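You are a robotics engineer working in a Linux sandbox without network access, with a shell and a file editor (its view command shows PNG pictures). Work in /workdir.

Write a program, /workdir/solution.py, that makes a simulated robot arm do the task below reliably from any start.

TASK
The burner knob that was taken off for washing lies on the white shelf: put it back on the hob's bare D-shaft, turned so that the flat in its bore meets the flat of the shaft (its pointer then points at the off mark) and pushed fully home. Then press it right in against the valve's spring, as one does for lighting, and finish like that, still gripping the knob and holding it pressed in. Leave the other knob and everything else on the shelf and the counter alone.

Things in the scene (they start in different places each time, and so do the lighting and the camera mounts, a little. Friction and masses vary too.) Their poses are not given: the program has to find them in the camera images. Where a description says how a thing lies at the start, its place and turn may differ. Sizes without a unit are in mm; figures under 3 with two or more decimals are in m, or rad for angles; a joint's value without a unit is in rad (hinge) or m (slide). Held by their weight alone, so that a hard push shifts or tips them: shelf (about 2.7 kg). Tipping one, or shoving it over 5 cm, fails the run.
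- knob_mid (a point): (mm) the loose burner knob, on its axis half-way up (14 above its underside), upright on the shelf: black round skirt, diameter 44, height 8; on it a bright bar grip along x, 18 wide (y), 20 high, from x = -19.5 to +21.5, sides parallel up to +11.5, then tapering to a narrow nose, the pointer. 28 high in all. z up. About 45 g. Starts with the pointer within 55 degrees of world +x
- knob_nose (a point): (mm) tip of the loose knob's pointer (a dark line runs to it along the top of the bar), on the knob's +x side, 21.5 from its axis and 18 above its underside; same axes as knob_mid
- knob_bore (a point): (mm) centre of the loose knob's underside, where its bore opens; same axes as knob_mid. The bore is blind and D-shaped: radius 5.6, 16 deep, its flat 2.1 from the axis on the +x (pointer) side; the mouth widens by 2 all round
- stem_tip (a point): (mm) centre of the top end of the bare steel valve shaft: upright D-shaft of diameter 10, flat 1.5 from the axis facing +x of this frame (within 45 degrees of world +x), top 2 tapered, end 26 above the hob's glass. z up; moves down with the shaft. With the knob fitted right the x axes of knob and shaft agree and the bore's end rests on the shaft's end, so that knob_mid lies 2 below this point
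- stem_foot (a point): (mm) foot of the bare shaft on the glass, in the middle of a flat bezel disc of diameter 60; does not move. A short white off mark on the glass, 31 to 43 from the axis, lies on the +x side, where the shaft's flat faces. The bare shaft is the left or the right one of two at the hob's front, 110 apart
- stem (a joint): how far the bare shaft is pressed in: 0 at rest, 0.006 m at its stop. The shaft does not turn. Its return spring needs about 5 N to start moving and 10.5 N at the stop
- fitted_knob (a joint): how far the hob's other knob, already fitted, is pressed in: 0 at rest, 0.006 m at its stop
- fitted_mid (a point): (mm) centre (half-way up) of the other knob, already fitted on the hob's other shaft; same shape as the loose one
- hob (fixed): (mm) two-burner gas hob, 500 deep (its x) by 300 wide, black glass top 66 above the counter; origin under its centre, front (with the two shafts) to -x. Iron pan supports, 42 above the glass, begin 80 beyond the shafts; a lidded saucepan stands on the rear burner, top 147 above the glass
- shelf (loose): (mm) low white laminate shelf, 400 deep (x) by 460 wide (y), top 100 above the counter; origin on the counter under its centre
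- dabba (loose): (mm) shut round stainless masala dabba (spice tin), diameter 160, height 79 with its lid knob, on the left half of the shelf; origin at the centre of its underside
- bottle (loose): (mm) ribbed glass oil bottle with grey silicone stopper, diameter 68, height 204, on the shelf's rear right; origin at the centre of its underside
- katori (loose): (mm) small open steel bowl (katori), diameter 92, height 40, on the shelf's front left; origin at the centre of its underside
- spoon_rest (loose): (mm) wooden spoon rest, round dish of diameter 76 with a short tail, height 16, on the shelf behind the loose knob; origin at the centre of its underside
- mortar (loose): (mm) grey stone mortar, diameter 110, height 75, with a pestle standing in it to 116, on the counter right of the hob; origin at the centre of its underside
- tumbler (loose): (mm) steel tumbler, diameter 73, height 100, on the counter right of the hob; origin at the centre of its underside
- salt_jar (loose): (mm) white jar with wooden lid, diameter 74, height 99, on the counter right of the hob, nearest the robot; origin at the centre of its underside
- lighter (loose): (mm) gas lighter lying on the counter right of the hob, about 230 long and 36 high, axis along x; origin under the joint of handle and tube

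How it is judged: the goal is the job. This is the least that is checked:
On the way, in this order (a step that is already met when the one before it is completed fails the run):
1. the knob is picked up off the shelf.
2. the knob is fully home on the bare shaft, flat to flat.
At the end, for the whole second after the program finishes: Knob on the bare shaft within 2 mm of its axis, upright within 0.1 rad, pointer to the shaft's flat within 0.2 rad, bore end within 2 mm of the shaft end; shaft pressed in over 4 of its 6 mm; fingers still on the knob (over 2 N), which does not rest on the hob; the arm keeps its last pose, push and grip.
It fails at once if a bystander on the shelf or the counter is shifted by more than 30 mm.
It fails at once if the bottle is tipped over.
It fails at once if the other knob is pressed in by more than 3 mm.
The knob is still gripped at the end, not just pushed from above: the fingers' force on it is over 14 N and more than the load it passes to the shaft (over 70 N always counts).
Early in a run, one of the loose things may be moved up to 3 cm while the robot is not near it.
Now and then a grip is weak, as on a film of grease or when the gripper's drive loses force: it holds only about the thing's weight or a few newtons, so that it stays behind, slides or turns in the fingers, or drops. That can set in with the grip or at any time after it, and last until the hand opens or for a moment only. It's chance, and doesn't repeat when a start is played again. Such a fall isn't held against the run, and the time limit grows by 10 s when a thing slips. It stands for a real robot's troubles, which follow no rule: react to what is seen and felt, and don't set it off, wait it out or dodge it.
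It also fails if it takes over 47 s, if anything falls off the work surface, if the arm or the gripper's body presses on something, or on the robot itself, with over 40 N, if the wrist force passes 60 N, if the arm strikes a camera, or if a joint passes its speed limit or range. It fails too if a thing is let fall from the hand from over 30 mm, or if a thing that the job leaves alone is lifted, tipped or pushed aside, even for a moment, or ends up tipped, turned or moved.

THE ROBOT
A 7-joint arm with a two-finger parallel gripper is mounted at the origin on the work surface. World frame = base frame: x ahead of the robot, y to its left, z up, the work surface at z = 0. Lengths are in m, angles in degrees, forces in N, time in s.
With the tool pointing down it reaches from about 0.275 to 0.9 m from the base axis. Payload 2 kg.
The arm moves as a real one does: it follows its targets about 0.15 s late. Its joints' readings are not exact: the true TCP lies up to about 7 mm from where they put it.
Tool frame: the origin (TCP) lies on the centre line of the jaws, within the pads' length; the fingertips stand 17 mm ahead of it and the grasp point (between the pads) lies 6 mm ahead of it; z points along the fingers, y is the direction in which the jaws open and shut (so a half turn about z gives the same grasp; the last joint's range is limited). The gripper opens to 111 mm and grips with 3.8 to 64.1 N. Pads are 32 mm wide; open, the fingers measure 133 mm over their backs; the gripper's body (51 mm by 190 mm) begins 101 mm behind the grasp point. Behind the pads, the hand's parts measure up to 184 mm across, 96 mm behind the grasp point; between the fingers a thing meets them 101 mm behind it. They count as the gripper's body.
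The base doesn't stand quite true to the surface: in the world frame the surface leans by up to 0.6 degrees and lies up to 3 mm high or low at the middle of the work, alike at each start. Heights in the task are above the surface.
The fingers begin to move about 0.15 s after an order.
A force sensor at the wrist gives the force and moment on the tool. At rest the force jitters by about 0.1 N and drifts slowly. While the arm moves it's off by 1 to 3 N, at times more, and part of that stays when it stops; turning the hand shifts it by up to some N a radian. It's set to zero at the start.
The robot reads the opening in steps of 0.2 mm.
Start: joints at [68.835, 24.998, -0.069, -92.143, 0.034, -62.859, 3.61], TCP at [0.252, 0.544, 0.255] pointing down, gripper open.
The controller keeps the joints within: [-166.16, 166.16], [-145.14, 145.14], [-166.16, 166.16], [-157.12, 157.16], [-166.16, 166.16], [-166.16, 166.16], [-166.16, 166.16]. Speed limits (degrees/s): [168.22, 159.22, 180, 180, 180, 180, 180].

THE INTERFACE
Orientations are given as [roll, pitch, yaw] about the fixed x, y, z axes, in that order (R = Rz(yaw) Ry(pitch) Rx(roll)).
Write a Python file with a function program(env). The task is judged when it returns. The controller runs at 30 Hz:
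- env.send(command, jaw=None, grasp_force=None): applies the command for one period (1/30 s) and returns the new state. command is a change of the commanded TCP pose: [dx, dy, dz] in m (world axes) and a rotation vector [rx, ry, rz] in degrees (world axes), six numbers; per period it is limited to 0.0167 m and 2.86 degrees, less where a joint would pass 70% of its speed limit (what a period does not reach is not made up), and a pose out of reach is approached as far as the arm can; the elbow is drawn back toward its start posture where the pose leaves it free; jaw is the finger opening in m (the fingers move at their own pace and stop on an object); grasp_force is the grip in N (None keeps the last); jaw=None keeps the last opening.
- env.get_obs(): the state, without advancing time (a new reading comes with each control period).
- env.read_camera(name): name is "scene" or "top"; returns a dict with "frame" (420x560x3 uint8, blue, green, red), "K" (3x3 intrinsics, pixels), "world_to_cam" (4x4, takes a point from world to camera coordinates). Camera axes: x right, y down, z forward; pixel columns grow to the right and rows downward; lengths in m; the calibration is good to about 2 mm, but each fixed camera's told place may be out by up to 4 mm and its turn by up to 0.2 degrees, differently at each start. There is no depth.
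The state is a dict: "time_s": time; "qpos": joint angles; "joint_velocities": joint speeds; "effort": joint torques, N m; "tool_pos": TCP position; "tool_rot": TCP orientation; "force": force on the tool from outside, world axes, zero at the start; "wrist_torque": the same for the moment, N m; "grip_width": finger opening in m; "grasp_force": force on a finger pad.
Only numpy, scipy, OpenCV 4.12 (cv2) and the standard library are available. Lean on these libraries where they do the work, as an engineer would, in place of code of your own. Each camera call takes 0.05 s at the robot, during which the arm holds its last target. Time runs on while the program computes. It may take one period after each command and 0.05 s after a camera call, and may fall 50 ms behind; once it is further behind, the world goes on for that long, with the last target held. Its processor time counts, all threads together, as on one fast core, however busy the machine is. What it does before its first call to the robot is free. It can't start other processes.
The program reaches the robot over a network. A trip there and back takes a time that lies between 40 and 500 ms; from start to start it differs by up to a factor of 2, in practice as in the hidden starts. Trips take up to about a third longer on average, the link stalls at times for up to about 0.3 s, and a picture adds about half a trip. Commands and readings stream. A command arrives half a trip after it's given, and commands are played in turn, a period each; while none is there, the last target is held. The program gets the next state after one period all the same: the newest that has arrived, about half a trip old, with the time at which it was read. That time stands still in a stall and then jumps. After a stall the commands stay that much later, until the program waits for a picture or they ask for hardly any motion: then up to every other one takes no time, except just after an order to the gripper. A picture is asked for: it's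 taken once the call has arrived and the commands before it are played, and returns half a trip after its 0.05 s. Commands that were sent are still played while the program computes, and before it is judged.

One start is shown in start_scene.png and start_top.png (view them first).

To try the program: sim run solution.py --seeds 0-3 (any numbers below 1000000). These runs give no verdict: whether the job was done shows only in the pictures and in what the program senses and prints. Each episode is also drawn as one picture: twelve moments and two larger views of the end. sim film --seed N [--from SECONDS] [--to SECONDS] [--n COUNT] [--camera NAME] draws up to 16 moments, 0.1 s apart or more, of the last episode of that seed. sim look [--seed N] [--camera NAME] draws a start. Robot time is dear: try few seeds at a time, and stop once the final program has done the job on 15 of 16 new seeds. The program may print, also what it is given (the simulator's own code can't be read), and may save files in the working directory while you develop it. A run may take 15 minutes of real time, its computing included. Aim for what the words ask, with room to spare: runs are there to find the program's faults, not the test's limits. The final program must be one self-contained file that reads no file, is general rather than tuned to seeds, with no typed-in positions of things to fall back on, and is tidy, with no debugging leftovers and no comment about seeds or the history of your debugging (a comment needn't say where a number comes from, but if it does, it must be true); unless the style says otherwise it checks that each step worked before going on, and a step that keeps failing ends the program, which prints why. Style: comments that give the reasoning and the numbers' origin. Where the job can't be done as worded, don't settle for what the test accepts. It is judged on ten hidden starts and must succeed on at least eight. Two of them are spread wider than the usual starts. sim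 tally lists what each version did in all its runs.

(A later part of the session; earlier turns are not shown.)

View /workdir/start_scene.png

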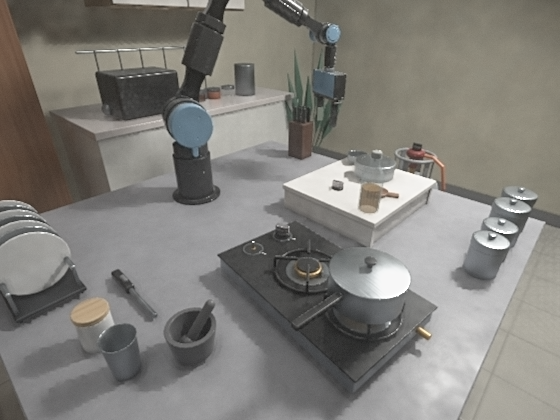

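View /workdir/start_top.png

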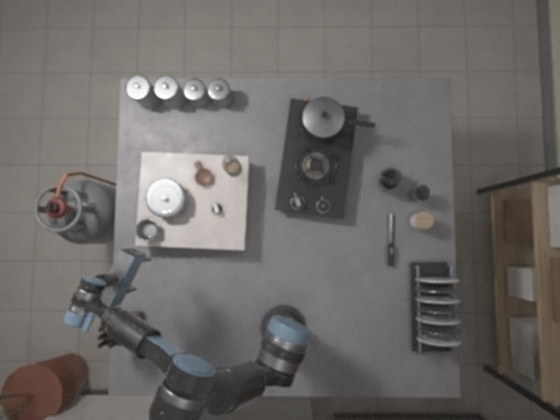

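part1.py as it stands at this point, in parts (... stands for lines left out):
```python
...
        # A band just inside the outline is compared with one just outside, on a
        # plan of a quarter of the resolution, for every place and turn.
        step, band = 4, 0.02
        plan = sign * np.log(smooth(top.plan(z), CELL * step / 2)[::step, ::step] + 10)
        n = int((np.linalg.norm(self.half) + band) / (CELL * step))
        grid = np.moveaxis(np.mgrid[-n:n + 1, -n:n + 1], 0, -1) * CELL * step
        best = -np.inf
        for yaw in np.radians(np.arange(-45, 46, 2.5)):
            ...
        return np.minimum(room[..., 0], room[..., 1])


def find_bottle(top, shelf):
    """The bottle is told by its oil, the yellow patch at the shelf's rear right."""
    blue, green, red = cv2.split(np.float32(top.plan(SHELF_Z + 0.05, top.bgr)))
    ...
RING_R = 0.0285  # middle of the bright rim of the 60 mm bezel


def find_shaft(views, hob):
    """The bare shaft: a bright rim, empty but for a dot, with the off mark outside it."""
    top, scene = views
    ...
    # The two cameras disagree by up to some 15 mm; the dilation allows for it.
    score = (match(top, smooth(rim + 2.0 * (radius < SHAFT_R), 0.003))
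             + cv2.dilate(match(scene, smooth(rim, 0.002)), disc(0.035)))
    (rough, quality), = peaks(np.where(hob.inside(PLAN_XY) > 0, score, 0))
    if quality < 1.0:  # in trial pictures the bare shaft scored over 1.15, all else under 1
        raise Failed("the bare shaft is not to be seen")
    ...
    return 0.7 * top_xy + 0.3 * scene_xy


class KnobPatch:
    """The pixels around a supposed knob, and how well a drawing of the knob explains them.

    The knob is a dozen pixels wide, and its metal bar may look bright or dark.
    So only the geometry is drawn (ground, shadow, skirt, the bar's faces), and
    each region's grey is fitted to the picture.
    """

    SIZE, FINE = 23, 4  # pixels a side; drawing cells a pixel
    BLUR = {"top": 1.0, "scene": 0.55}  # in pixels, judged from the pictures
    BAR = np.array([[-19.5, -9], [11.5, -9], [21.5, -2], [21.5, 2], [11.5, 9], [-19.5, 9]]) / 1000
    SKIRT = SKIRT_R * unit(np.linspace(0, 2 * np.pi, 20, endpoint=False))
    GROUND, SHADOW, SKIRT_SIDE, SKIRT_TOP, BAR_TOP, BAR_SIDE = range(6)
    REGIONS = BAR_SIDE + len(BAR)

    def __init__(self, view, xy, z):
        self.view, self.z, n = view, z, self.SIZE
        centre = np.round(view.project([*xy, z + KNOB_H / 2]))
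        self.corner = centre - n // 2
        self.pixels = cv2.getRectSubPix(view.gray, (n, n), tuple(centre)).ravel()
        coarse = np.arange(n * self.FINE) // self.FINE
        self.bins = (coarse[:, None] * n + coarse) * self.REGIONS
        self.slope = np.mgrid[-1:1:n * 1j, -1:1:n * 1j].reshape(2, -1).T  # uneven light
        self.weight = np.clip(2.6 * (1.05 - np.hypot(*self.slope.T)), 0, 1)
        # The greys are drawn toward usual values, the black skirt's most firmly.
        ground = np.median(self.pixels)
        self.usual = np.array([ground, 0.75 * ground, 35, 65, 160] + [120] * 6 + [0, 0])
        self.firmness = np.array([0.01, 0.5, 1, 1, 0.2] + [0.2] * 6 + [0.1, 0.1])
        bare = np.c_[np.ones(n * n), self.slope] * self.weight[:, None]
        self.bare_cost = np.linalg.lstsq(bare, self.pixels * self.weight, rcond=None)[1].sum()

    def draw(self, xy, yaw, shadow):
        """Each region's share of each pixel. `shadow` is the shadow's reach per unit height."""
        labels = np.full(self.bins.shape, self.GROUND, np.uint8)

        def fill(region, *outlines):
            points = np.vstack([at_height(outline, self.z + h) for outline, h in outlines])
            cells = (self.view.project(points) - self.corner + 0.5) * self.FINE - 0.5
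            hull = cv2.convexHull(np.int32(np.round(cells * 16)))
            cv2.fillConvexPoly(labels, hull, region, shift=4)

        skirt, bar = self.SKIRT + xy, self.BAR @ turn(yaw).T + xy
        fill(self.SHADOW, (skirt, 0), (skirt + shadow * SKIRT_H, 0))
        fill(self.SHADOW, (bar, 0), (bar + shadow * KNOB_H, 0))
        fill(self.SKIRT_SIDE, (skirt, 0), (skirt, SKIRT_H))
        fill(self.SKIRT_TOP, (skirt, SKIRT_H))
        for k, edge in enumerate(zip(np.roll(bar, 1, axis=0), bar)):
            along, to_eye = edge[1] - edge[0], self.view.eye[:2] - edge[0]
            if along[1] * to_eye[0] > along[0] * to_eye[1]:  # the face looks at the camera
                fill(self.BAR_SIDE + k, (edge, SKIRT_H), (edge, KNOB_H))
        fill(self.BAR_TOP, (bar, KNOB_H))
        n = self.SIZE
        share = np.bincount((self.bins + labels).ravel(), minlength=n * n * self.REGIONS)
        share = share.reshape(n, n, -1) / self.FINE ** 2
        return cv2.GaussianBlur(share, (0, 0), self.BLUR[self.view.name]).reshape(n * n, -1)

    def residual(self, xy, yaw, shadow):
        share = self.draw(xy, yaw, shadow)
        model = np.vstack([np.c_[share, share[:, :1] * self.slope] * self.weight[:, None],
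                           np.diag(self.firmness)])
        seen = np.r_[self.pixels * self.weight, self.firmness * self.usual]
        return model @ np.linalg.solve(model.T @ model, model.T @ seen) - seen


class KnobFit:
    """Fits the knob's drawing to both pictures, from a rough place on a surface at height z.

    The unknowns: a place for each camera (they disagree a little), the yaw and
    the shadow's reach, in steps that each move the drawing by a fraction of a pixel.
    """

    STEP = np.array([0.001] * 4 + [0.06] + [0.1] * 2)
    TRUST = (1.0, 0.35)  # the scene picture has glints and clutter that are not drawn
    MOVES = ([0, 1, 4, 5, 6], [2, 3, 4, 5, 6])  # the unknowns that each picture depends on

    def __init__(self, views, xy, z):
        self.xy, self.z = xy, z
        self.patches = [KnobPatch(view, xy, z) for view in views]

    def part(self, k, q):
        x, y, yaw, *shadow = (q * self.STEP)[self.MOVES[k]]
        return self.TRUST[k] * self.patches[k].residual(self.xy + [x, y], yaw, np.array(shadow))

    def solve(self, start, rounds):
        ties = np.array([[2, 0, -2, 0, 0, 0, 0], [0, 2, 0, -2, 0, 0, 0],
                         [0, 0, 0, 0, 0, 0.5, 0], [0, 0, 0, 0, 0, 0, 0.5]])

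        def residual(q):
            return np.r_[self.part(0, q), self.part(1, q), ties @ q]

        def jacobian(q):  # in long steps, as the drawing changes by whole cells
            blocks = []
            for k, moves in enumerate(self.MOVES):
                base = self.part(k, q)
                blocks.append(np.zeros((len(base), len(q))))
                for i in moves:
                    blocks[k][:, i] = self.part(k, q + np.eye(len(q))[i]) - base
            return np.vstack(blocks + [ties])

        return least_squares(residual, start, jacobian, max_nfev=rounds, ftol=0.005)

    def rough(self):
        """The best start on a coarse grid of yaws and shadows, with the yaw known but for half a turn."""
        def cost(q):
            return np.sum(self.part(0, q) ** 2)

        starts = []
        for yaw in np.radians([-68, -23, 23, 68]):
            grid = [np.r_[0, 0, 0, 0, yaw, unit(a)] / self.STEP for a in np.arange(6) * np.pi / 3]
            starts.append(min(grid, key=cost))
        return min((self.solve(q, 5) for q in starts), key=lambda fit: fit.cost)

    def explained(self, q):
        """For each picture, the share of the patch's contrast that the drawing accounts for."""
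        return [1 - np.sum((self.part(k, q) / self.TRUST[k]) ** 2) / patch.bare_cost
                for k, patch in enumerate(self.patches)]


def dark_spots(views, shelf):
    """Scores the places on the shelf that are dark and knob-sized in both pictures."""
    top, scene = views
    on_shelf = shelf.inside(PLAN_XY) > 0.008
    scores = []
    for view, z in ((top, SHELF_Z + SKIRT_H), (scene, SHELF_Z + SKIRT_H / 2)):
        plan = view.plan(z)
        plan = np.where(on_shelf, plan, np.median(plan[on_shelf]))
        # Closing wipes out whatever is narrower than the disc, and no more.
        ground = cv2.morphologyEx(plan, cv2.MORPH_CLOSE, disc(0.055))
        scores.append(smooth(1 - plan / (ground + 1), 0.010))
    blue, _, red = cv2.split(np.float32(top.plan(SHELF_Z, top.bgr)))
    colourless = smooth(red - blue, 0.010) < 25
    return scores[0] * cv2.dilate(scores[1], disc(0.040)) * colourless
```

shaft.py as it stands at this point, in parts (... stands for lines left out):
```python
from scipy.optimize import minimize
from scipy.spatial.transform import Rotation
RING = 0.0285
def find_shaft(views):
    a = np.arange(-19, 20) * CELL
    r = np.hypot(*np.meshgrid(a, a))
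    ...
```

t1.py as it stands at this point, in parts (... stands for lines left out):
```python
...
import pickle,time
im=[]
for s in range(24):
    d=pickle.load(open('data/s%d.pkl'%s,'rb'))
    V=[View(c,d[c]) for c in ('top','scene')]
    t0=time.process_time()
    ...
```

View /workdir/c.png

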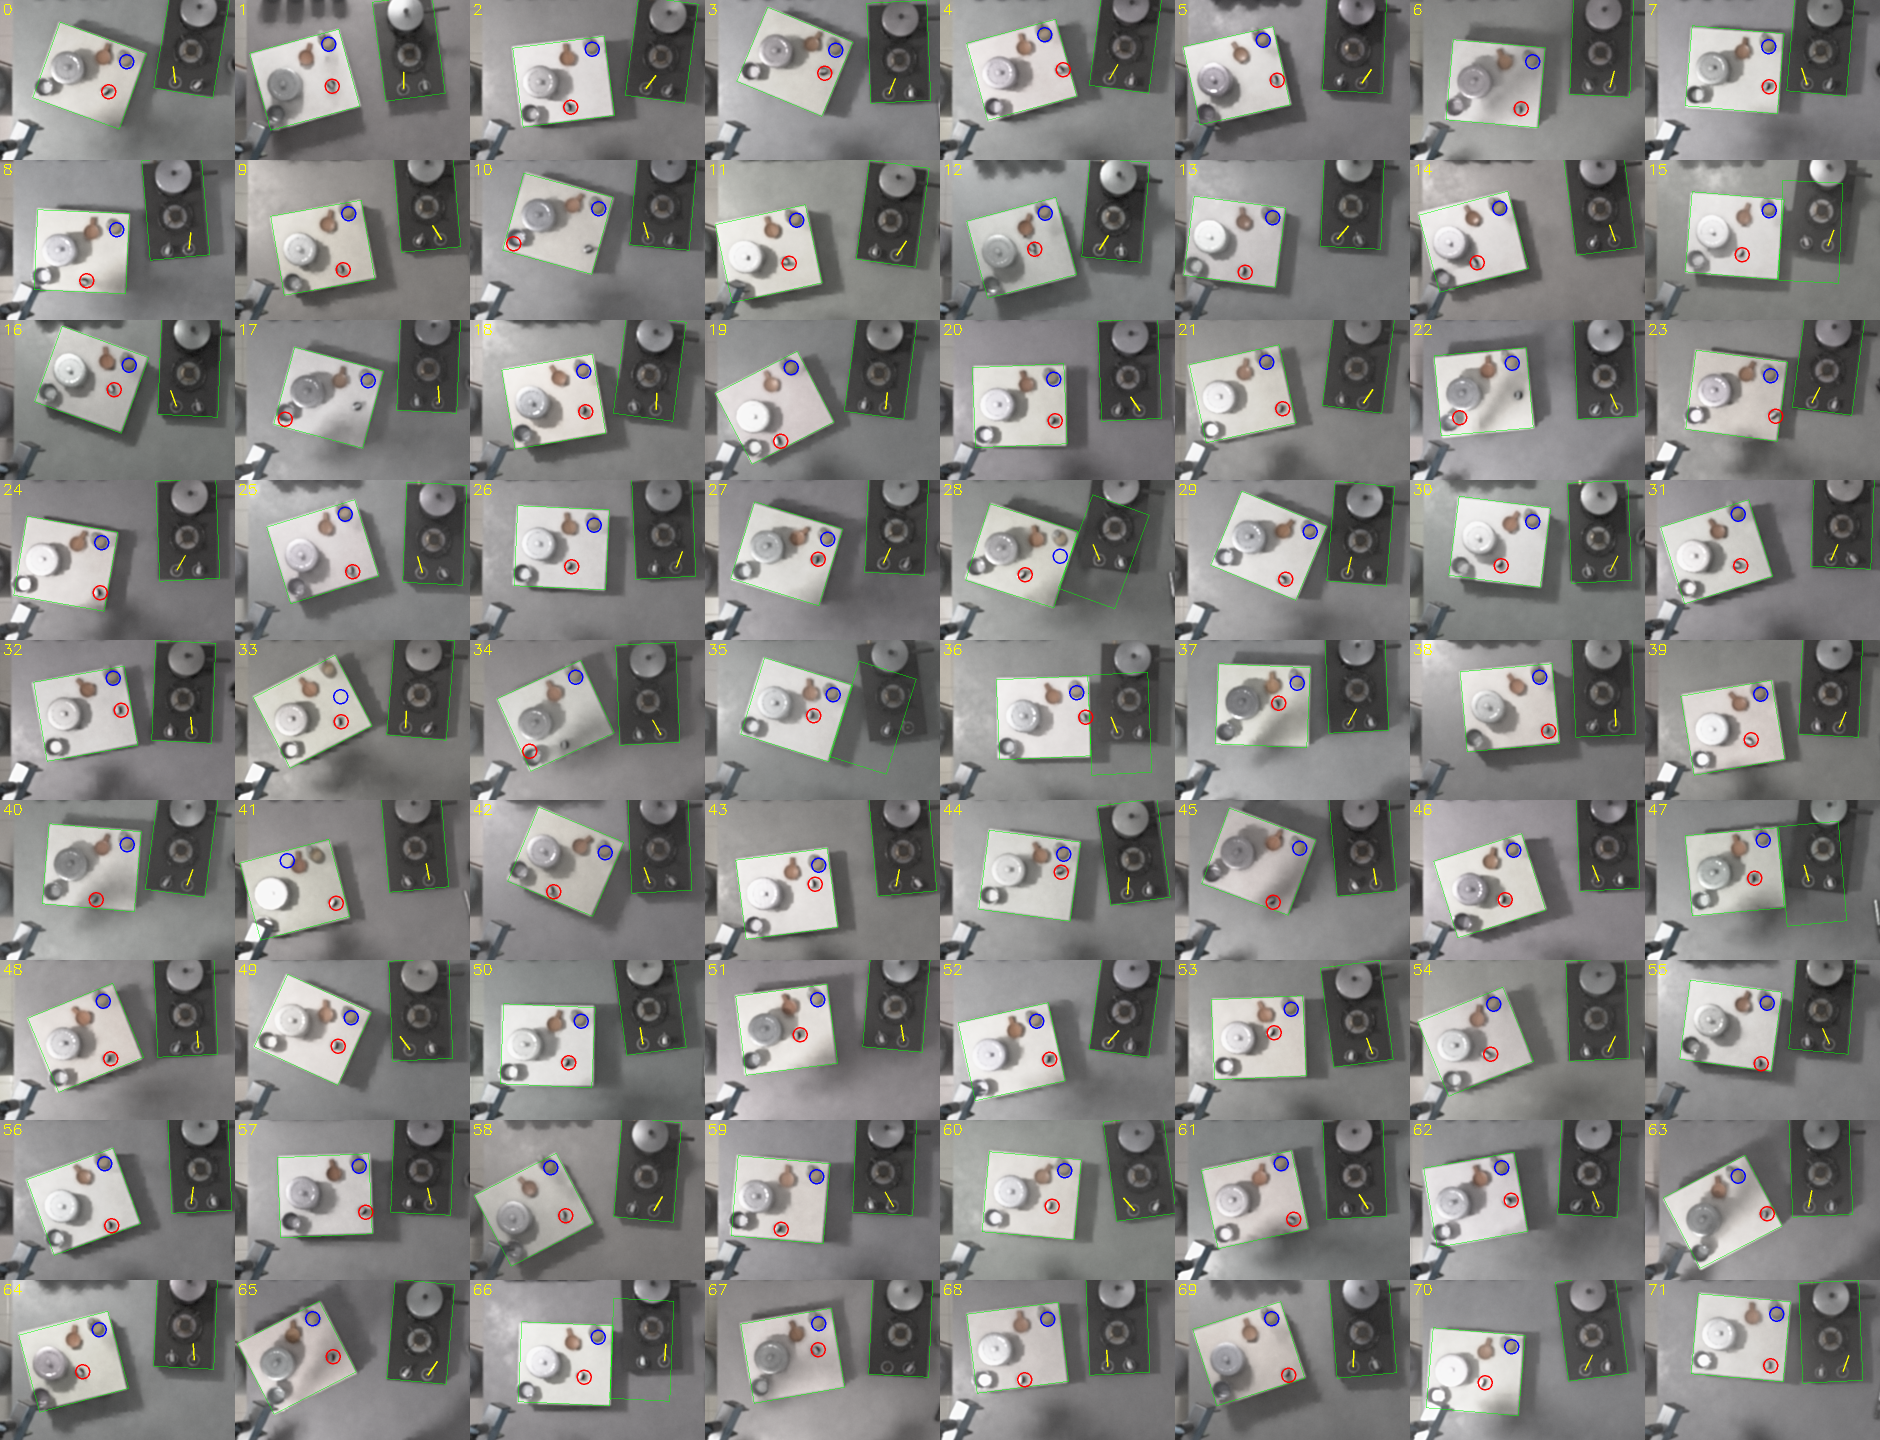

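```bash
cd /workdir; python3 - <<'E'
s=open('part1.py').read()
a=s.index('def find_bottle'); b=s.index('RING_R =')
s=s[:a]+'''def tint(top, shelf, z):
    """Plans of log(green / blue) and log(red / green), with the shelf taken as white."""
    plan = np.log(np.float32(top.plan(z, top.bgr)) + 1)
    plan -= np.median(plan[shelf.inside(PLAN_XY) > 0], axis=0)
    return plan[..., 1] - plan[..., 0], plan[..., 2] - plan[..., 1]


def find_bottle(top, shelf):
    """The bottle is told by its oil: yellow, where the spoon rest's wood is reddish."""
    yellow, red = tint(top, shelf, SHELF_Z + 0.05)
    x, y = np.moveaxis(shelf.local(PLAN_XY), -1, 0)
    rear_right = (x > 0) & (y < -shelf.half[1] / 2) & (shelf.inside(PLAN_XY) > 0)
    return peaks(np.where(rear_right, smooth(yellow - 0.4 * red, 0.012), -1))[0][0]


'''+s[b:]
s=s.replace("def find_shaft(views, hob):","def find_shaft(views):").replace("peaks(np.where(hob.inside(PLAN_XY) > 0, score, 0))","peaks(score)")
s=s.replace('''        plan = sign * np.log(smooth(top.plan(z), CELL * step / 2)[::step, ::step] + 10)
''','''        plan = sign * np.log(smooth(top.plan(z), CELL * step / 2)[::step, ::step] + 10)
        plan = np.maximum(plan, np.median(plan))  # or the shelf's strong edge would draw the hob
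''')
a=s.index('class KnobPatch'); 
s=s[:a]+'''class KnobPatch:
    """The pixels around a supposed knob, and how well a drawing of the knob explains them.

    The knob is a dozen pixels wide, and its metal bar may look bright or dark.
    So only the geometry is drawn (ground, shadow, skirt, the bar's faces), and
    each region's grey is fitted to the picture.
    """

    SIZE, FINE = 21, 4  # pixels a side; drawing cells a pixel
    BLUR = {"top": 1.0, "scene": 0.55}  # in pixels, judged from the pictures
    BAR = np.array([[-19.5, -9], [11.5, -9], [21.5, -2], [21.5, 2], [11.5, 9], [-19.5, 9]]) / 1000
    SKIRT = SKIRT_R * unit(np.linspace(0, 2 * np.pi, 20, endpoint=False))
    GROUND, SHADOW, SKIRT_SIDE, SKIRT_TOP, BAR_TOP, BAR_SIDE = range(6)
    REGIONS = BAR_SIDE + len(BAR)

    def __init__(self, view, xy, z):
        self.view, self.xy, self.z, n = view, xy, z, self.SIZE
        self.corner = np.round(view.project([*xy, z + KNOB_H / 2])) - n // 2
        coarse = np.arange(n * self.FINE) // self.FINE
        self.bins = (coarse[:, None] * n + coarse) * self.REGIONS
        self.slope = np.mgrid[-1:1:n * 1j, -1:1:n * 1j].reshape(2, -1).T  # for uneven light
        self.weight = np.clip(2.8 * (1.05 - np.hypot(*self.slope.T)), 0, 1)
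        # The greys are drawn toward usual values, the black skirt's most firmly.
        ground = np.median(self.cut(0))
        self.usual = np.array([ground, 0.75 * ground, 35, 65, 160] + [120] * 6 + [0, 0])
        self.firmness = np.array([0.01, 0.5, 1, 1, 0.2] + [0.2] * 6 + [0.1, 0.1])
        self.seen = self.target(0)

    def cut(self, shift):
        centre = self.corner + self.SIZE // 2 + shift
        return cv2.getRectSubPix(self.view.gray, (self.SIZE,) * 2, tuple(centre)).ravel()

    def target(self, shift):
        return np.r_[self.cut(shift) * self.weight, self.firmness * self.usual]

    def draw(self, xy, yaw, shadow):
        """Each region's share of each pixel. `shadow` is the shadow's reach per unit height."""
        labels = np.full(self.bins.shape, self.GROUND, np.uint8)

        def fill(region, *outlines):
            points = np.vstack([at_height(outline, self.z + h) for outline, h in outlines])
            cells = (self.view.project(points) - self.corner + 0.5) * self.FINE - 0.5
            hull = cv2.convexHull(np.int32(np.round(cells * 16)))
            cv2.fillConvexPoly(labels, hull, region, shift=4)

        skirt, bar = self.SKIRT + xy, self.BAR @ turn(yaw).T + xy
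        fill(self.SHADOW, (skirt, 0), (skirt + shadow * SKIRT_H, 0))
        fill(self.SHADOW, (bar, 0), (bar + shadow * KNOB_H, 0))
        fill(self.SKIRT_SIDE, (skirt, 0), (skirt, SKIRT_H))
        fill(self.SKIRT_TOP, (skirt, SKIRT_H))
        for k, edge in enumerate(zip(np.roll(bar, 1, axis=0), bar)):
            along, to_eye = edge[1] - edge[0], self.view.eye[:2] - edge[0]
            if along[1] * to_eye[0] > along[0] * to_eye[1]:  # the face looks at the camera
                fill(self.BAR_SIDE + k, (edge, SKIRT_H), (edge, KNOB_H))
        fill(self.BAR_TOP, (bar, KNOB_H))
        n = self.SIZE
        share = np.bincount((self.bins + labels).ravel(), minlength=n * n * self.REGIONS)
        share = share.reshape(n, n, -1) / self.FINE ** 2
        return cv2.GaussianBlur(share, (0, 0), self.BLUR[self.view.name]).reshape(n * n, -1)

    def residual(self, xy, yaw, shadow, seen=None):
        seen = self.seen if seen is None else seen
        share = self.draw(xy, yaw, shadow)
        model = np.vstack([np.c_[share, share[:, :1] * self.slope] * self.weight[:, None],
                           np.diag(self.firmness)])
        return model @ np.linalg.solve(model.T @ model, model.T @ seen) - seen

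    def search(self, poses, reach):
        """Tries each (yaw, shadow) at all half-pixel shifts up to `reach` pixels.

        Gives, for each, the best place and the share of the contrast left unexplained there.
        """
        shifts = np.mgrid[-reach:reach + 0.1:0.5, -reach:reach + 0.1:0.5].reshape(2, -1).T
        seen = np.array([self.target(shift) for shift in shifts]).T
        bare = np.c_[np.ones(len(self.slope)), self.slope] * self.weight[:, None]
        contrast = np.linalg.lstsq(bare, seen[:len(bare)], rcond=None)[1]
        here, *beside = self.view.project(at_height(self.xy + CELL * np.eye(3, 2, -1), self.z))
        pixel_to_world = CELL * np.linalg.inv(np.array(beside) - here)
        found = []
        for yaw, shadow in poses:
            left = np.sum(self.residual(self.xy, yaw, shadow, seen) ** 2, axis=0) / contrast
            found.append((self.xy + shifts[left.argmin()] @ pixel_to_world, left.min()))
        return found


class KnobFit:
    """Fits the knob's drawing to both pictures, near a rough place on a surface at height z."""

    SCENE_TRUST = 0.35  # the scene picture has glints and clutter that are not drawn

    def __init__(self, views, xy, z):
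        """A coarse search, whose `misfit` tells a knob from other things."""
        self.views, self.z = views, z
        top, scene = (KnobPatch(view, xy, z) for view in views)
        shadows = unit(np.arange(6) * np.pi / 3)
        poses = [(yaw, shadow) for yaw in np.radians(np.arange(-90, 90, 22.5)) for shadow in shadows]
        found = top.search(poses, 3)
        self.starts = []
        for k in np.argsort([left for _, left in found])[:3]:
            (scene_xy, scene_left), = KnobPatch(scene.view, found[k][0], z).search([poses[k]], 3)
            self.starts.append((found[k][1] + scene_left / 2, found[k][0], scene_xy, *poses[k]))
        self.starts.sort(key=lambda start: start[0])
        self.misfit = self.starts[0][0]

    def refine(self):
        """Fits a place for each camera, the yaw and the shadow; once for each way the nose may point."""
        _, top_xy, scene_xy, yaw, shadow = self.starts[0]
        patches = [KnobPatch(v, xy, self.z) for v, xy in zip(self.views, (top_xy, scene_xy))]
        step = np.array([0.001] * 4 + [0.06] + [0.1] * 2)  # each a fraction of a pixel

        def residual(q):
            p = q * step
            return np.r_[patches[0].residual(p[0:2], p[4], p[5:]),
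                         patches[1].residual(p[2:4], p[4], p[5:]) * self.SCENE_TRUST]

        def jacobian(q):  # in long steps, as the drawing changes by whole cells
            return np.array([residual(q + d) - residual(q - d) for d in np.eye(7) / 2]).T

        def solve(start):
            return least_squares(lambda d: residual(start + d), np.zeros(7), lambda d: jacobian(start + d),
                                 max_nfev=8, ftol=0.005, x_scale=2.0)

        start = np.r_[top_xy, scene_xy, yaw, shadow] / step
        one = solve(start)
        start2 = start + one.x + np.eye(7)[4] * np.pi / step[4]
        two = solve(start2)
        return ((start + one.x) * step, one.cost), ((start2 + two.x) * step, two.cost), patches


def dark_spots(views, shelf):
    """Scores the places on the shelf that are dark and knob-sized in both pictures."""
    top, scene = views
    on_shelf = shelf.inside(PLAN_XY) > 0.008
    scores = []
    for view, z in ((top, SHELF_Z + SKIRT_H), (scene, SHELF_Z + SKIRT_H / 2)):
        plan = view.plan(z)
        plan = np.where(on_shelf, plan, np.median(plan[on_shelf]))
        # Closing wipes out whatever is narrower than the disc, and no more.
        ground = cv2.morphologyEx(plan, cv2.MORPH_CLOSE, disc(0.055))
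        scores.append(smooth(1 - plan / (ground + 1), 0.010))
    colourless = smooth(sum(tint(top, shelf, SHELF_Z)), 0.010) < 0.2
    return scores[0] * cv2.dilate(scores[1], disc(0.040)) * colourless
'''
open('part1.py','w').write(s)
E
cat > t4.py <<'E'
from part1 import *
import pickle,time,sys
im=[];R={}
for s in range(72):
    d=pickle.load(open('data/s%d.pkl'%s,'rb'))
    V=[View(c,d[c]) for c in ('top','scene')]
    t0=time.process_time()
    sh=Slab(V[0],SHELF_Z,SHELF_SIZE,1);hb=Slab(V[0],GLASS_Z,HOB_SIZE,-1);b=find_bottle(V[0],sh)
    try: S=find_shaft(V)
    except Failed as e: print(e); S=Shaft(np.zeros(2),0)
    pk=peaks(dark_spots(V,sh),3)
    t3=time.process_time()
    F=[KnobFit(V,xy,.1) for xy,v in pk]; t4=time.process_time()
    f=min(F,key=lambda f:f.misfit); A,B,pa=f.refine(); p=A[0]
    if abs(wrap(B[0][4]))<abs(wrap(A[0][4])): A,B=B,A
    p=A[0]; q=np.abs((b-p[:2])@turn(p[4]))-BODY_HALF; cl=np.linalg.norm(np.maximum(q,0))-BOTTLE_R
    print(s,'b',sh.local(b).round(2),'S',hb.local(S.xy).round(2),[(round(v,2),float(round(f.misfit,2))) for (_,v),f in zip(pk,F)],sh.local(p[:2]).round(2),((p[2:4]-p[:2])*1000).round(),np.degrees([f.starts[0][3],wrap(A[0][4]),wrap(B[0][4]+np.pi)]).round(),round(B[1]/A[1],2),'cl',round(cl*1000),np.diff([t3,t4,time.process_time()]).round(2))
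    row=[]
    for i in (0,1):
        P=pa[i]; r=P.residual(p[2*i:2*i+2],p[4],p[5:])[:441]; c=P.cut(0)
        row+=[c.reshape(21,21),np.where(P.weight>0,c+r/(P.weight+1e-9),c).reshape(21,21)]
    a=cv2.resize(np.hstack(row).clip(0,255).astype(np.uint8),None,fx=4.5,fy=4.5,interpolation=0);cv2.putText(a,str(s),(2,14),0,.5,0);im.append(a)
im+=[im[0]*0]*3
cv2.imwrite('c.png',np.vstack([np.hstack(im[i:i+5]) for i in range(0,75,5)]))
E
OMP_NUM_THREADS=1 python3 t4.py
```

View /workdir/c.png

```text
0 b [ 0.14 -0.16] S [-0.2   0.05] [(0.23, 0.26), (0.14, 0.46), (0.12, 0.54)] [-0.04 -0.11] [-16.  15.] [-45. -49. -50.] 1.03 cl 120 [0.18 0.12]
1 b [ 0.14 -0.16] S [-0.04  0.06] [(0.21, 0.1), (0.08, 0.42), (0.07, 0.74)] [-0.06 -0.12] [ 2. -5.] [45. 35. 35.] 1.09 cl 117 [0.27 0.21]
2 b [ 0.14 -0.18] S [-0.2   0.05] [(0.33, 0.19), (0.15, 0.36), (0.09, 0.49)] [-0.13 -0.03] [-9. 24.] [22. 17. 16.] 1.07 cl 208 [0.34 0.28]
3 b [ 0.14 -0.17] S [-0.21  0.06] [(0.22, 0.23), (0.15, 0.57), (0.13, 0.54)] [ 0.01 -0.15] [ 0. -3.] [-90. -91. -87.] 1.13 cl 8 [0.26 0.19]
4 b [ 0.14 -0.17] S [-0.2   0.05] [(0.23, 0.46), (0.19, 0.53), (0.12, 0.42)] [-0.15  0.21] [ 15. -34.] [45. 40. 40.] 1.06 cl 337 [0.24 0.1 ]
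5 b [ 0.15 -0.17] S [-0.2  -0.05] [(0.23, 0.11), (0.11, 0.42), (0.1, 0.45)] [-0.06 -0.18] [-4.  4.] [22. 19. 19.] 1.12 cl 150 [0.17 0.07]
6 b [ 0.13 -0.18] S [-0.2  -0.05] [(0.13, 0.18), (0.11, 0.32), (0.08, 0.6)] [-0.12 -0.12] [-2.  5.] [0. 1. 0.] 1.11 cl 184 [0.19 0.23]
7 b [ 0.13 -0.17] S [-0.2   0.07] [(0.24, 0.25), (0.12, 0.58), (0.1, 0.48)] [-0.07 -0.16] [-9. 12.] [-22. -23. -21.] 0.98 cl 133 [0.26 0.11]
8 b [ 0.12 -0.17] S [-0.2  -0.05] [(0.18, 0.14), (0.13, 0.5), (0.09, 0.68)] [-0.15 -0.02] [ 3. -1.] [68. 70. 70.] 1.14 cl 179 [0.25 0.18]
9 b [ 0.14 -0.17] S [-0.2  -0.05] [(0.25, 0.13), (0.09, 0.53), (0.06, 0.58)] [-0.12 -0.06] [-14.   9.] [22. 16. 17.] 0.92 cl 198 [0.18 0.15]
10 b [ 0.14 -0.17] S [-0.21  0.06] [(0.2, 0.21), (0.2, 0.47), (0.12, 0.64)] [-0.07 -0.19] [-2. 10.] [-68. -66. -66.] 1.3 cl 93 [0.2  0.06]
11 b [ 0.14 -0.17] S [-0.2  -0.05] [(0.18, 0.39), (0.13, 0.41), (0.09, 0.55)] [-0.06 -0.07] [-4.  7.] [68. 69. 69.] 1.02 cl 86 [0.24 0.11]
12 b [ 0.14 -0.16] S [-0.2   0.06] [(0.18, 0.29), (0.07, 0.56), (0.06, 0.64)] [-0.01 -0.05] [-2.  3.] [45. 37. 37.] 1.06 cl 62 [0.18 0.08]
13 b [ 0.15 -0.17] S [-0.21  0.07] [(0.24, 0.24), (0.14, 0.49), (0.11, 0.5)] [-0.14 -0.06] [-13.   3.] [  0. -12. -10.] 0.93 cl 234 [0.18 0.11]
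14 b [ 0.13 -0.17] S [-0.2  -0.05] [(0.13, 0.33), (0.11, 0.54), (0.09, 0.45)] [-0.12  0.01] [-8. 15.] [22. 20. 21.] 1.25 cl 189 [0.29 0.22]
15 b [ 0.14 -0.16] S [-0.2  -0.05] [(0.19, 0.23), (0.09, 0.5), (0.06, 0.51)] [-0.08 -0.03] [-1.  1.] [-22. -32. -33.] 0.85 cl 200 [0.33 0.25]
16 b [ 0.13 -0.17] S [-0.2   0.06] [(0.2, 0.18), (0.12, 0.39), (0.07, 0.6)] [-0.02 -0.12] [5. 8.] [22. 26. 26.] 1.15 cl 25 [0.34 0.18]
17 b [ 0.14 -0.18] S [-0.2  -0.06] [(0.19, 0.49), (0.17, 0.13), (0.16, 0.41)] [-0.   -0.16] [ 4. -4.] [-68. -65. -65.] 1.17 cl 47 [0.31 0.16]
18 b [ 0.12 -0.17] S [-0.2  -0.04] [(0.29, 0.16), (0.1, 0.42), (0.07, 0.42)] [-0.07 -0.14] [2. 3.] [ 0. -3. -0.] 0.98 cl 136 [0.31 0.25]
19 b [ 0.14 -0.17] S [-0.21 -0.05] [(0.25, 0.34), (0.13, 0.55), (0.12, 0.53)] [-0.16  0.05] [-16.  23.] [22. 21. 19.] 1.04 cl 271 [0.31 0.19]
20 b [ 0.13 -0.18] S [-0.2  -0.04] [(0.3, 0.26), (0.17, 0.31), (0.14, 0.49)] [-0.09 -0.18] [14.  5.] [-45. -46. -46.] 0.96 cl 97 [0.3  0.16]
21 b [ 0.13 -0.16] S [-0.21 -0.05] [(0.25, 0.18), (0.12, 0.43), (0.06, 0.58)] [-0.11 -0.17] [-15.   9.] [-22. -19. -19.] 1.16 cl 148 [0.2  0.16]
22 b [ 0.14 -0.16] S [-0.21 -0.05] [(0.16, 0.55), (0.15, 0.09), (0.14, 0.5)] [-0.02 -0.17] [-5.  6.] [ 0. -4. -8.] 1.3 cl 103 [0.31 0.22]
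23 b [ 0.12 -0.17] S [-0.21  0.06] [(0.14, 0.36), (0.12, 0.49), (0.11, 0.45)] [-0.07 -0.2 ] [-7.  4.] [-68. -60. -60.] 1.17 cl 67 [0.31 0.19]
24 b [ 0.14 -0.16] S [-0.2   0.06] [(0.29, 0.29), (0.19, 0.63), (0.13, 0.49)] [-0.11 -0.2 ] [ 0. 10.] [22.  9. 11.] 1.16 cl 183 [0.24 0.13]
25 b [ 0.14 -0.16] S [-0.19  0.05] [(0.24, 0.15), (0.07, 0.47), (0.06, 0.5)] [-0.14 -0.1 ] [ 3. -1.] [ 0. 11.  9.] 0.99 cl 219 [0.22 0.17]
26 b [ 0.12 -0.17] S [-0.2  -0.06] [(0.25, 0.33), (0.16, 0.38), (0.1, 0.47)] [-0.09 -0.07] [8. 1.] [-45. -43. -43.] 1.03 cl 171 [0.21 0.1 ]
27 b [ 0.14 -0.19] S [-0.2   0.06] [(0.28, 0.22), (0.13, 0.52), (0.07, 0.71)] [ 0.02 -0.16] [ 16. -18.] [ 0. -5. -5.] 1.07 cl 51 [0.2  0.11]
28 b [ 0.14 -0.17] S [-0.21  0.06] [(0.24, 0.16), (0.14, 0.49), (0.11, 0.3)] [-0.09 -0.03] [2. 4.] [-45. -47. -49.] 1.16 cl 208 [0.18 0.13]
29 b [ 0.15 -0.17] S [-0.2   0.05] [(0.26, 0.29), (0.13, 0.38), (0.06, 0.67)] [-0.12 -0.14] [-1. 17.] [45. 41. 39.] 1.06 cl 136 [0.18 0.09]
30 b [ 0.12 -0.15] S [-0.2  -0.05] [(0.22, 0.23), (0.11, 0.5), (0.07, 0.61)] [-0.11 -0.01] [ 9. -0.] [-45. -41. -41.] 1.05 cl 211 [0.18 0.09]
31 b [ 0.15 -0.17] S [-0.21  0.05] [(0.18, 0.34), (0.11, 0.37), (0.06, 0.59)] [-0.1  -0.09] [-15.   8.] [68. 72. 73.] 1.02 cl 129 [0.18 0.13]
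32 b [ 0.15 -0.18] S [-0.2  -0.05] [(0.3, 0.21), (0.1, 0.39), (0.09, 0.42)] [-0.02 -0.19] [-0. 12.] [0. 2. 5.] 1.04 cl 109 [0.17 0.08]
33 b [ 0.14 -0.19] S [-0.2   0.06] [(0.24, 0.2), (0.12, 0.51), (0.07, 0.53)] [-0.12 -0.11] [-3. 23.] [0. 4. 2.] 1.0 cl 205 [0.2 0.1]
34 b [ 0.13 -0.19] S [-0.21 -0.06] [(0.1, 0.5), (0.1, 0.2), (0.07, 0.39)] [-0.16  0.01] [-10.  10.] [0. 3. 3.] 1.02 cl 283 [0.17 0.1 ]
35 b [ 0.13 -0.16] S [-0.21 -0.06] [(0.16, 0.38), (0.14, 0.33), (0.12, 0.52)] [ 0.15 -0.03] [  2. -12.] [-45. -44. -44.] 0.94 cl -2 [0.18 0.16]
36 b [ 0.12 -0.17] S [-0.2   0.05] [(0.26, 0.4), (0.14, 0.35), (0.09, 0.47)] [ 0.15 -0.03] [14. -9.] [22. 26. 32.] 0.96 cl 28 [0.17 0.08]
37 b [ 0.13 -0.18] S [-0.21  0.05] [(0.14, 0.29), (0.14, 0.36), (0.11, 0.62)] [ 0.01 -0.08] [-3. 12.] [22. 22. 23.] 0.93 cl 23 [0.17 0.07]
38 b [ 0.13 -0.16] S [-0.2  -0.05] [(0.26, 0.25), (0.1, 0.44), (0.08, 0.54)] [-0.14 -0.18] [ 3. 12.] [ 0. -3. -3.] 1.05 cl 210 [0.2 0.1]
39 b [ 0.13 -0.17] S [-0.2  -0.05] [(0.16, 0.12), (0.1, 0.4), (0.08, 0.57)] [-0.09 -0.07] [2. 7.] [68. 67. 67.] 1.31 cl 114 [0.26 0.14]
40 b [ 0.14 -0.17] S [-0.2  -0.05] [(0.19, 0.13), (0.19, 0.4), (0.13, 0.37)] [-0.15 -0.03] [-8. 22.] [-45. -44. -44.] 1.25 cl 257 [0.17 0.09]
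41 b [ 0.13 -0.16] S [-0.2  -0.06] [(0.19, 0.21), (0.12, 0.55), (0.12, 0.56)] [-0.11 -0.17] [-1. 13.] [-22. -31. -33.] 1.4 cl 126 [0.19 0.13]
42 b [ 0.12 -0.18] S [-0.2   0.06] [(0.23, 0.22), (0.15, 0.4), (0.09, 0.49)] [-0.16  0.01] [-4.  7.] [22. 16. 17.] 1.1 cl 201 [0.18 0.1 ]
43 b [ 0.12 -0.18] S [-0.21  0.05] [(0.25, 0.25), (0.13, 0.46), (0.1, 0.52)] [ 0.03 -0.15] [-2. 28.] [22. 11. 10.] 1.06 cl 31 [0.17 0.1 ]
44 b [ 0.12 -0.17] S [-0.2   0.06] [(0.24, 0.23), (0.17, 0.29), (0.13, 0.46)] [ 0.04 -0.16] [-7.  6.] [-68. -70. -75.] 1.04 cl -11 [0.17 0.07]
45 b [ 0.14 -0.17] S [-0.21 -0.05] [(0.2, 0.18), (0.09, 0.51), (0.08, 0.5)] [-0.16 -0.12] [-15.  14.] [-68. -61. -57.] 1.21 cl 203 [0.17 0.09]
46 b [ 0.14 -0.17] S [-0.2   0.06] [(0.25, 0.42), (0.12, 0.46), (0.09, 0.54)] [-0.09 -0.06] [18. -3.] [22. 13. -5.] 0.87 cl 177 [0.17 0.13]
47 b [ 0.15 -0.16] S [-0.2   0.05] [(0.22, 0.19), (0.15, 0.57), (0.11, 0.35)] [-0.04 -0.08] [ -5. -12.] [ 0. -1. -1.] 1.28 cl 141 [0.17 0.09]
48 b [ 0.13 -0.16] S [-0.21 -0.05] [(0.3, 0.24), (0.14, 0.56), (0.08, 0.52)] [-0.15 -0.09] [5. 9.] [-22. -25. -18.] 0.88 cl 198 [0.16 0.12]
49 b [ 0.14 -0.15] S [-0.2   0.06] [(0.28, 0.28), (0.13, 0.39), (0.12, 0.56)] [-0.02 -0.15] [ 7. 14.] [-22. -23. -17.] 0.94 cl 99 [0.29 0.25]
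50 b [ 0.13 -0.16] S [-0.2   0.06] [(0.29, 0.31), (0.17, 0.59), (0.13, 0.4)] [-0.08 -0.11] [ 8. 13.] [-22. -27. -26.] 0.89 cl 154 [0.2 0.1]
51 b [ 0.13 -0.19] S [-0.2  -0.05] [(0.16, 0.38), (0.14, 0.3), (0.13, 0.54)] [ 0.15 -0.03] [-9. 11.] [22. 26. 29.] 0.9 cl 31 [0.2  0.15]
52 b [ 0.12 -0.16] S [-0.21  0.06] [(0.29, 0.25), (0.16, 0.36), (0.12, 0.61)] [-0.08 -0.18] [ 9. 11.] [-22. -22. -20.] 0.94 cl 99 [0.18 0.07]
53 b [ 0.14 -0.17] S [-0.21 -0.05] [(0.25, 0.29), (0.13, 0.39), (0.11, 0.42)] [ 0.03 -0.06] [-5. 20.] [-22. -27. -27.] 1.16 cl 92 [0.31 0.21]
54 b [ 0.15 -0.16] S [-0.21 -0.04] [(0.2, 0.48), (0.13, 0.7), (0.12, 0.38)] [-0.12  0.18] [  8. -39.] [-45. -37. -37.] 0.96 cl 368 [0.17 0.07]
55 b [ 0.14 -0.17] S [-0.2  -0.05] [(0.27, 0.3), (0.13, 0.4), (0.08, 0.48)] [-0.17 -0.18] [ 1. 18.] [0. 2. 8.] 1.08 cl 242 [0.26 0.13]
56 b [ 0.14 -0.17] S [-0.21  0.05] [(0.3, 0.22), (0.11, 0.55), (0.08, 0.6)] [-0.16 -0.1 ] [-4. 24.] [22. 18. 13.] 1.05 cl 246 [0.2  0.13]
57 b [ 0.13 -0.18] S [-0.2  -0.05] [(0.27, 0.25), (0.17, 0.34), (0.08, 0.36)] [-0.09 -0.18] [-4. -4.] [-45. -44. -45.] 1.09 cl 108 [0.2  0.11]
58 b [ 0.14 -0.17] S [-0.2  -0.05] [(0.2, 0.12), (0.09, 0.47), (0.07, 0.36)] [-0.1  -0.11] [-4.  8.] [0. 5. 5.] 1.08 cl 189 [0.23 0.08]
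59 b [ 0.12 -0.18] S [-0.21 -0.05] [(0.33, 0.23), (0.16, 0.51), (0.14, 0.42)] [-0.15 -0.03] [-2. 17.] [-45. -38. -38.] 0.95 cl 256 [0.27 0.15]
60 b [ 0.14 -0.16] S [-0.21  0.06] [(0.16, 0.28), (0.11, 0.55), (0.09, 0.57)] [-0.04 -0.11] [ 0. 19.] [  0. -12. -14.] 0.98 cl 129 [0.26 0.16]
61 b [ 0.15 -0.17] S [-0.21 -0.06] [(0.12, 0.16), (0.08, 0.5), (0.06, 0.58)] [-0.14 -0.16] [-6.  6.] [68. 64. 62.] 0.94 cl 169 [0.25 0.14]
62 b [ 0.14 -0.16] S [-0.2  -0.04] [(0.38, 0.24), (0.13, 0.55), (0.13, 0.39)] [-0.03 -0.18] [15. -1.] [45. 50. 54.] 1.08 cl 85 [0.18 0.11]
63 b [ 0.13 -0.16] S [-0.2   0.07] [(0.24, 0.12), (0.11, 0.52), (0.07, 0.47)] [-0.1  -0.18] [-0. 16.] [ 0. -4. -9.] 1.23 cl 134 [0.17 0.11]
64 b [ 0.12 -0.16] S [-0.21 -0.05] [(0.18, 0.28), (0.1, 0.53), (0.07, 0.78)] [-0.07 -0.03] [-10.  -2.] [22. 32. 36.] 1.05 cl 113 [0.17 0.14]
65 b [ 0.14 -0.17] S [-0.21 -0.05] [(0.18, 0.1), (0.09, 0.48), (0.08, 0.4)] [-0.08 -0.15] [-11.   7.] [ 0.  3. -3.] 1.14 cl 143 [0.17 0.1 ]
66 b [ 0.14 -0.17] S [-0.21 -0.06] [(0.23, 0.4), (0.13, 0.46), (0.07, 0.57)] [-0.06 -0.11] [11. -8.] [-22. -19. -17.] 1.11 cl 151 [0.17 0.08]
the off mark is not to be seen
67 b [ 0.14 -0.17] S [-0.73  0.17] [(0.21, 0.13), (0.11, 0.31), (0.11, 0.47)] [ 0.   -0.13] [ -3. -10.] [22. 30. 31.] 1.35 cl 53 [0.17 0.09]
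68 b [ 0.13 -0.18] S [-0.21  0.06] [(0.2, 0.3), (0.09, 0.48), (0.06, 0.57)] [-0.16 -0.01] [-10.   4.] [ 0. -7. -7.] 1.05 cl 262 [0.17 0.13]
69 b [ 0.13 -0.17] S [-0.2   0.07] [(0.23, 0.25), (0.07, 0.41), (0.05, 0.51)] [-0.16 -0.14] [-8. 11.] [-22. -25. -25.] 1.04 cl 178 [0.21 0.09]
70 b [ 0.14 -0.18] S [-0.2   0.06] [(0.17, 0.22), (0.12, 0.54), (0.09, 0.75)] [-0.05 -0.05] [-13.  22.] [-22. -25. -22.] 1.12 cl 166 [0.29 0.23]
71 b [ 0.14 -0.17] S [-0.2  -0.05] [(0.2, 0.25), (0.15, 0.35), (0.12, 0.44)] [-0.12 -0.14] [3. 1.] [ 0. -2. -2.] 1.43 cl 199 [0.17 0.12]
```

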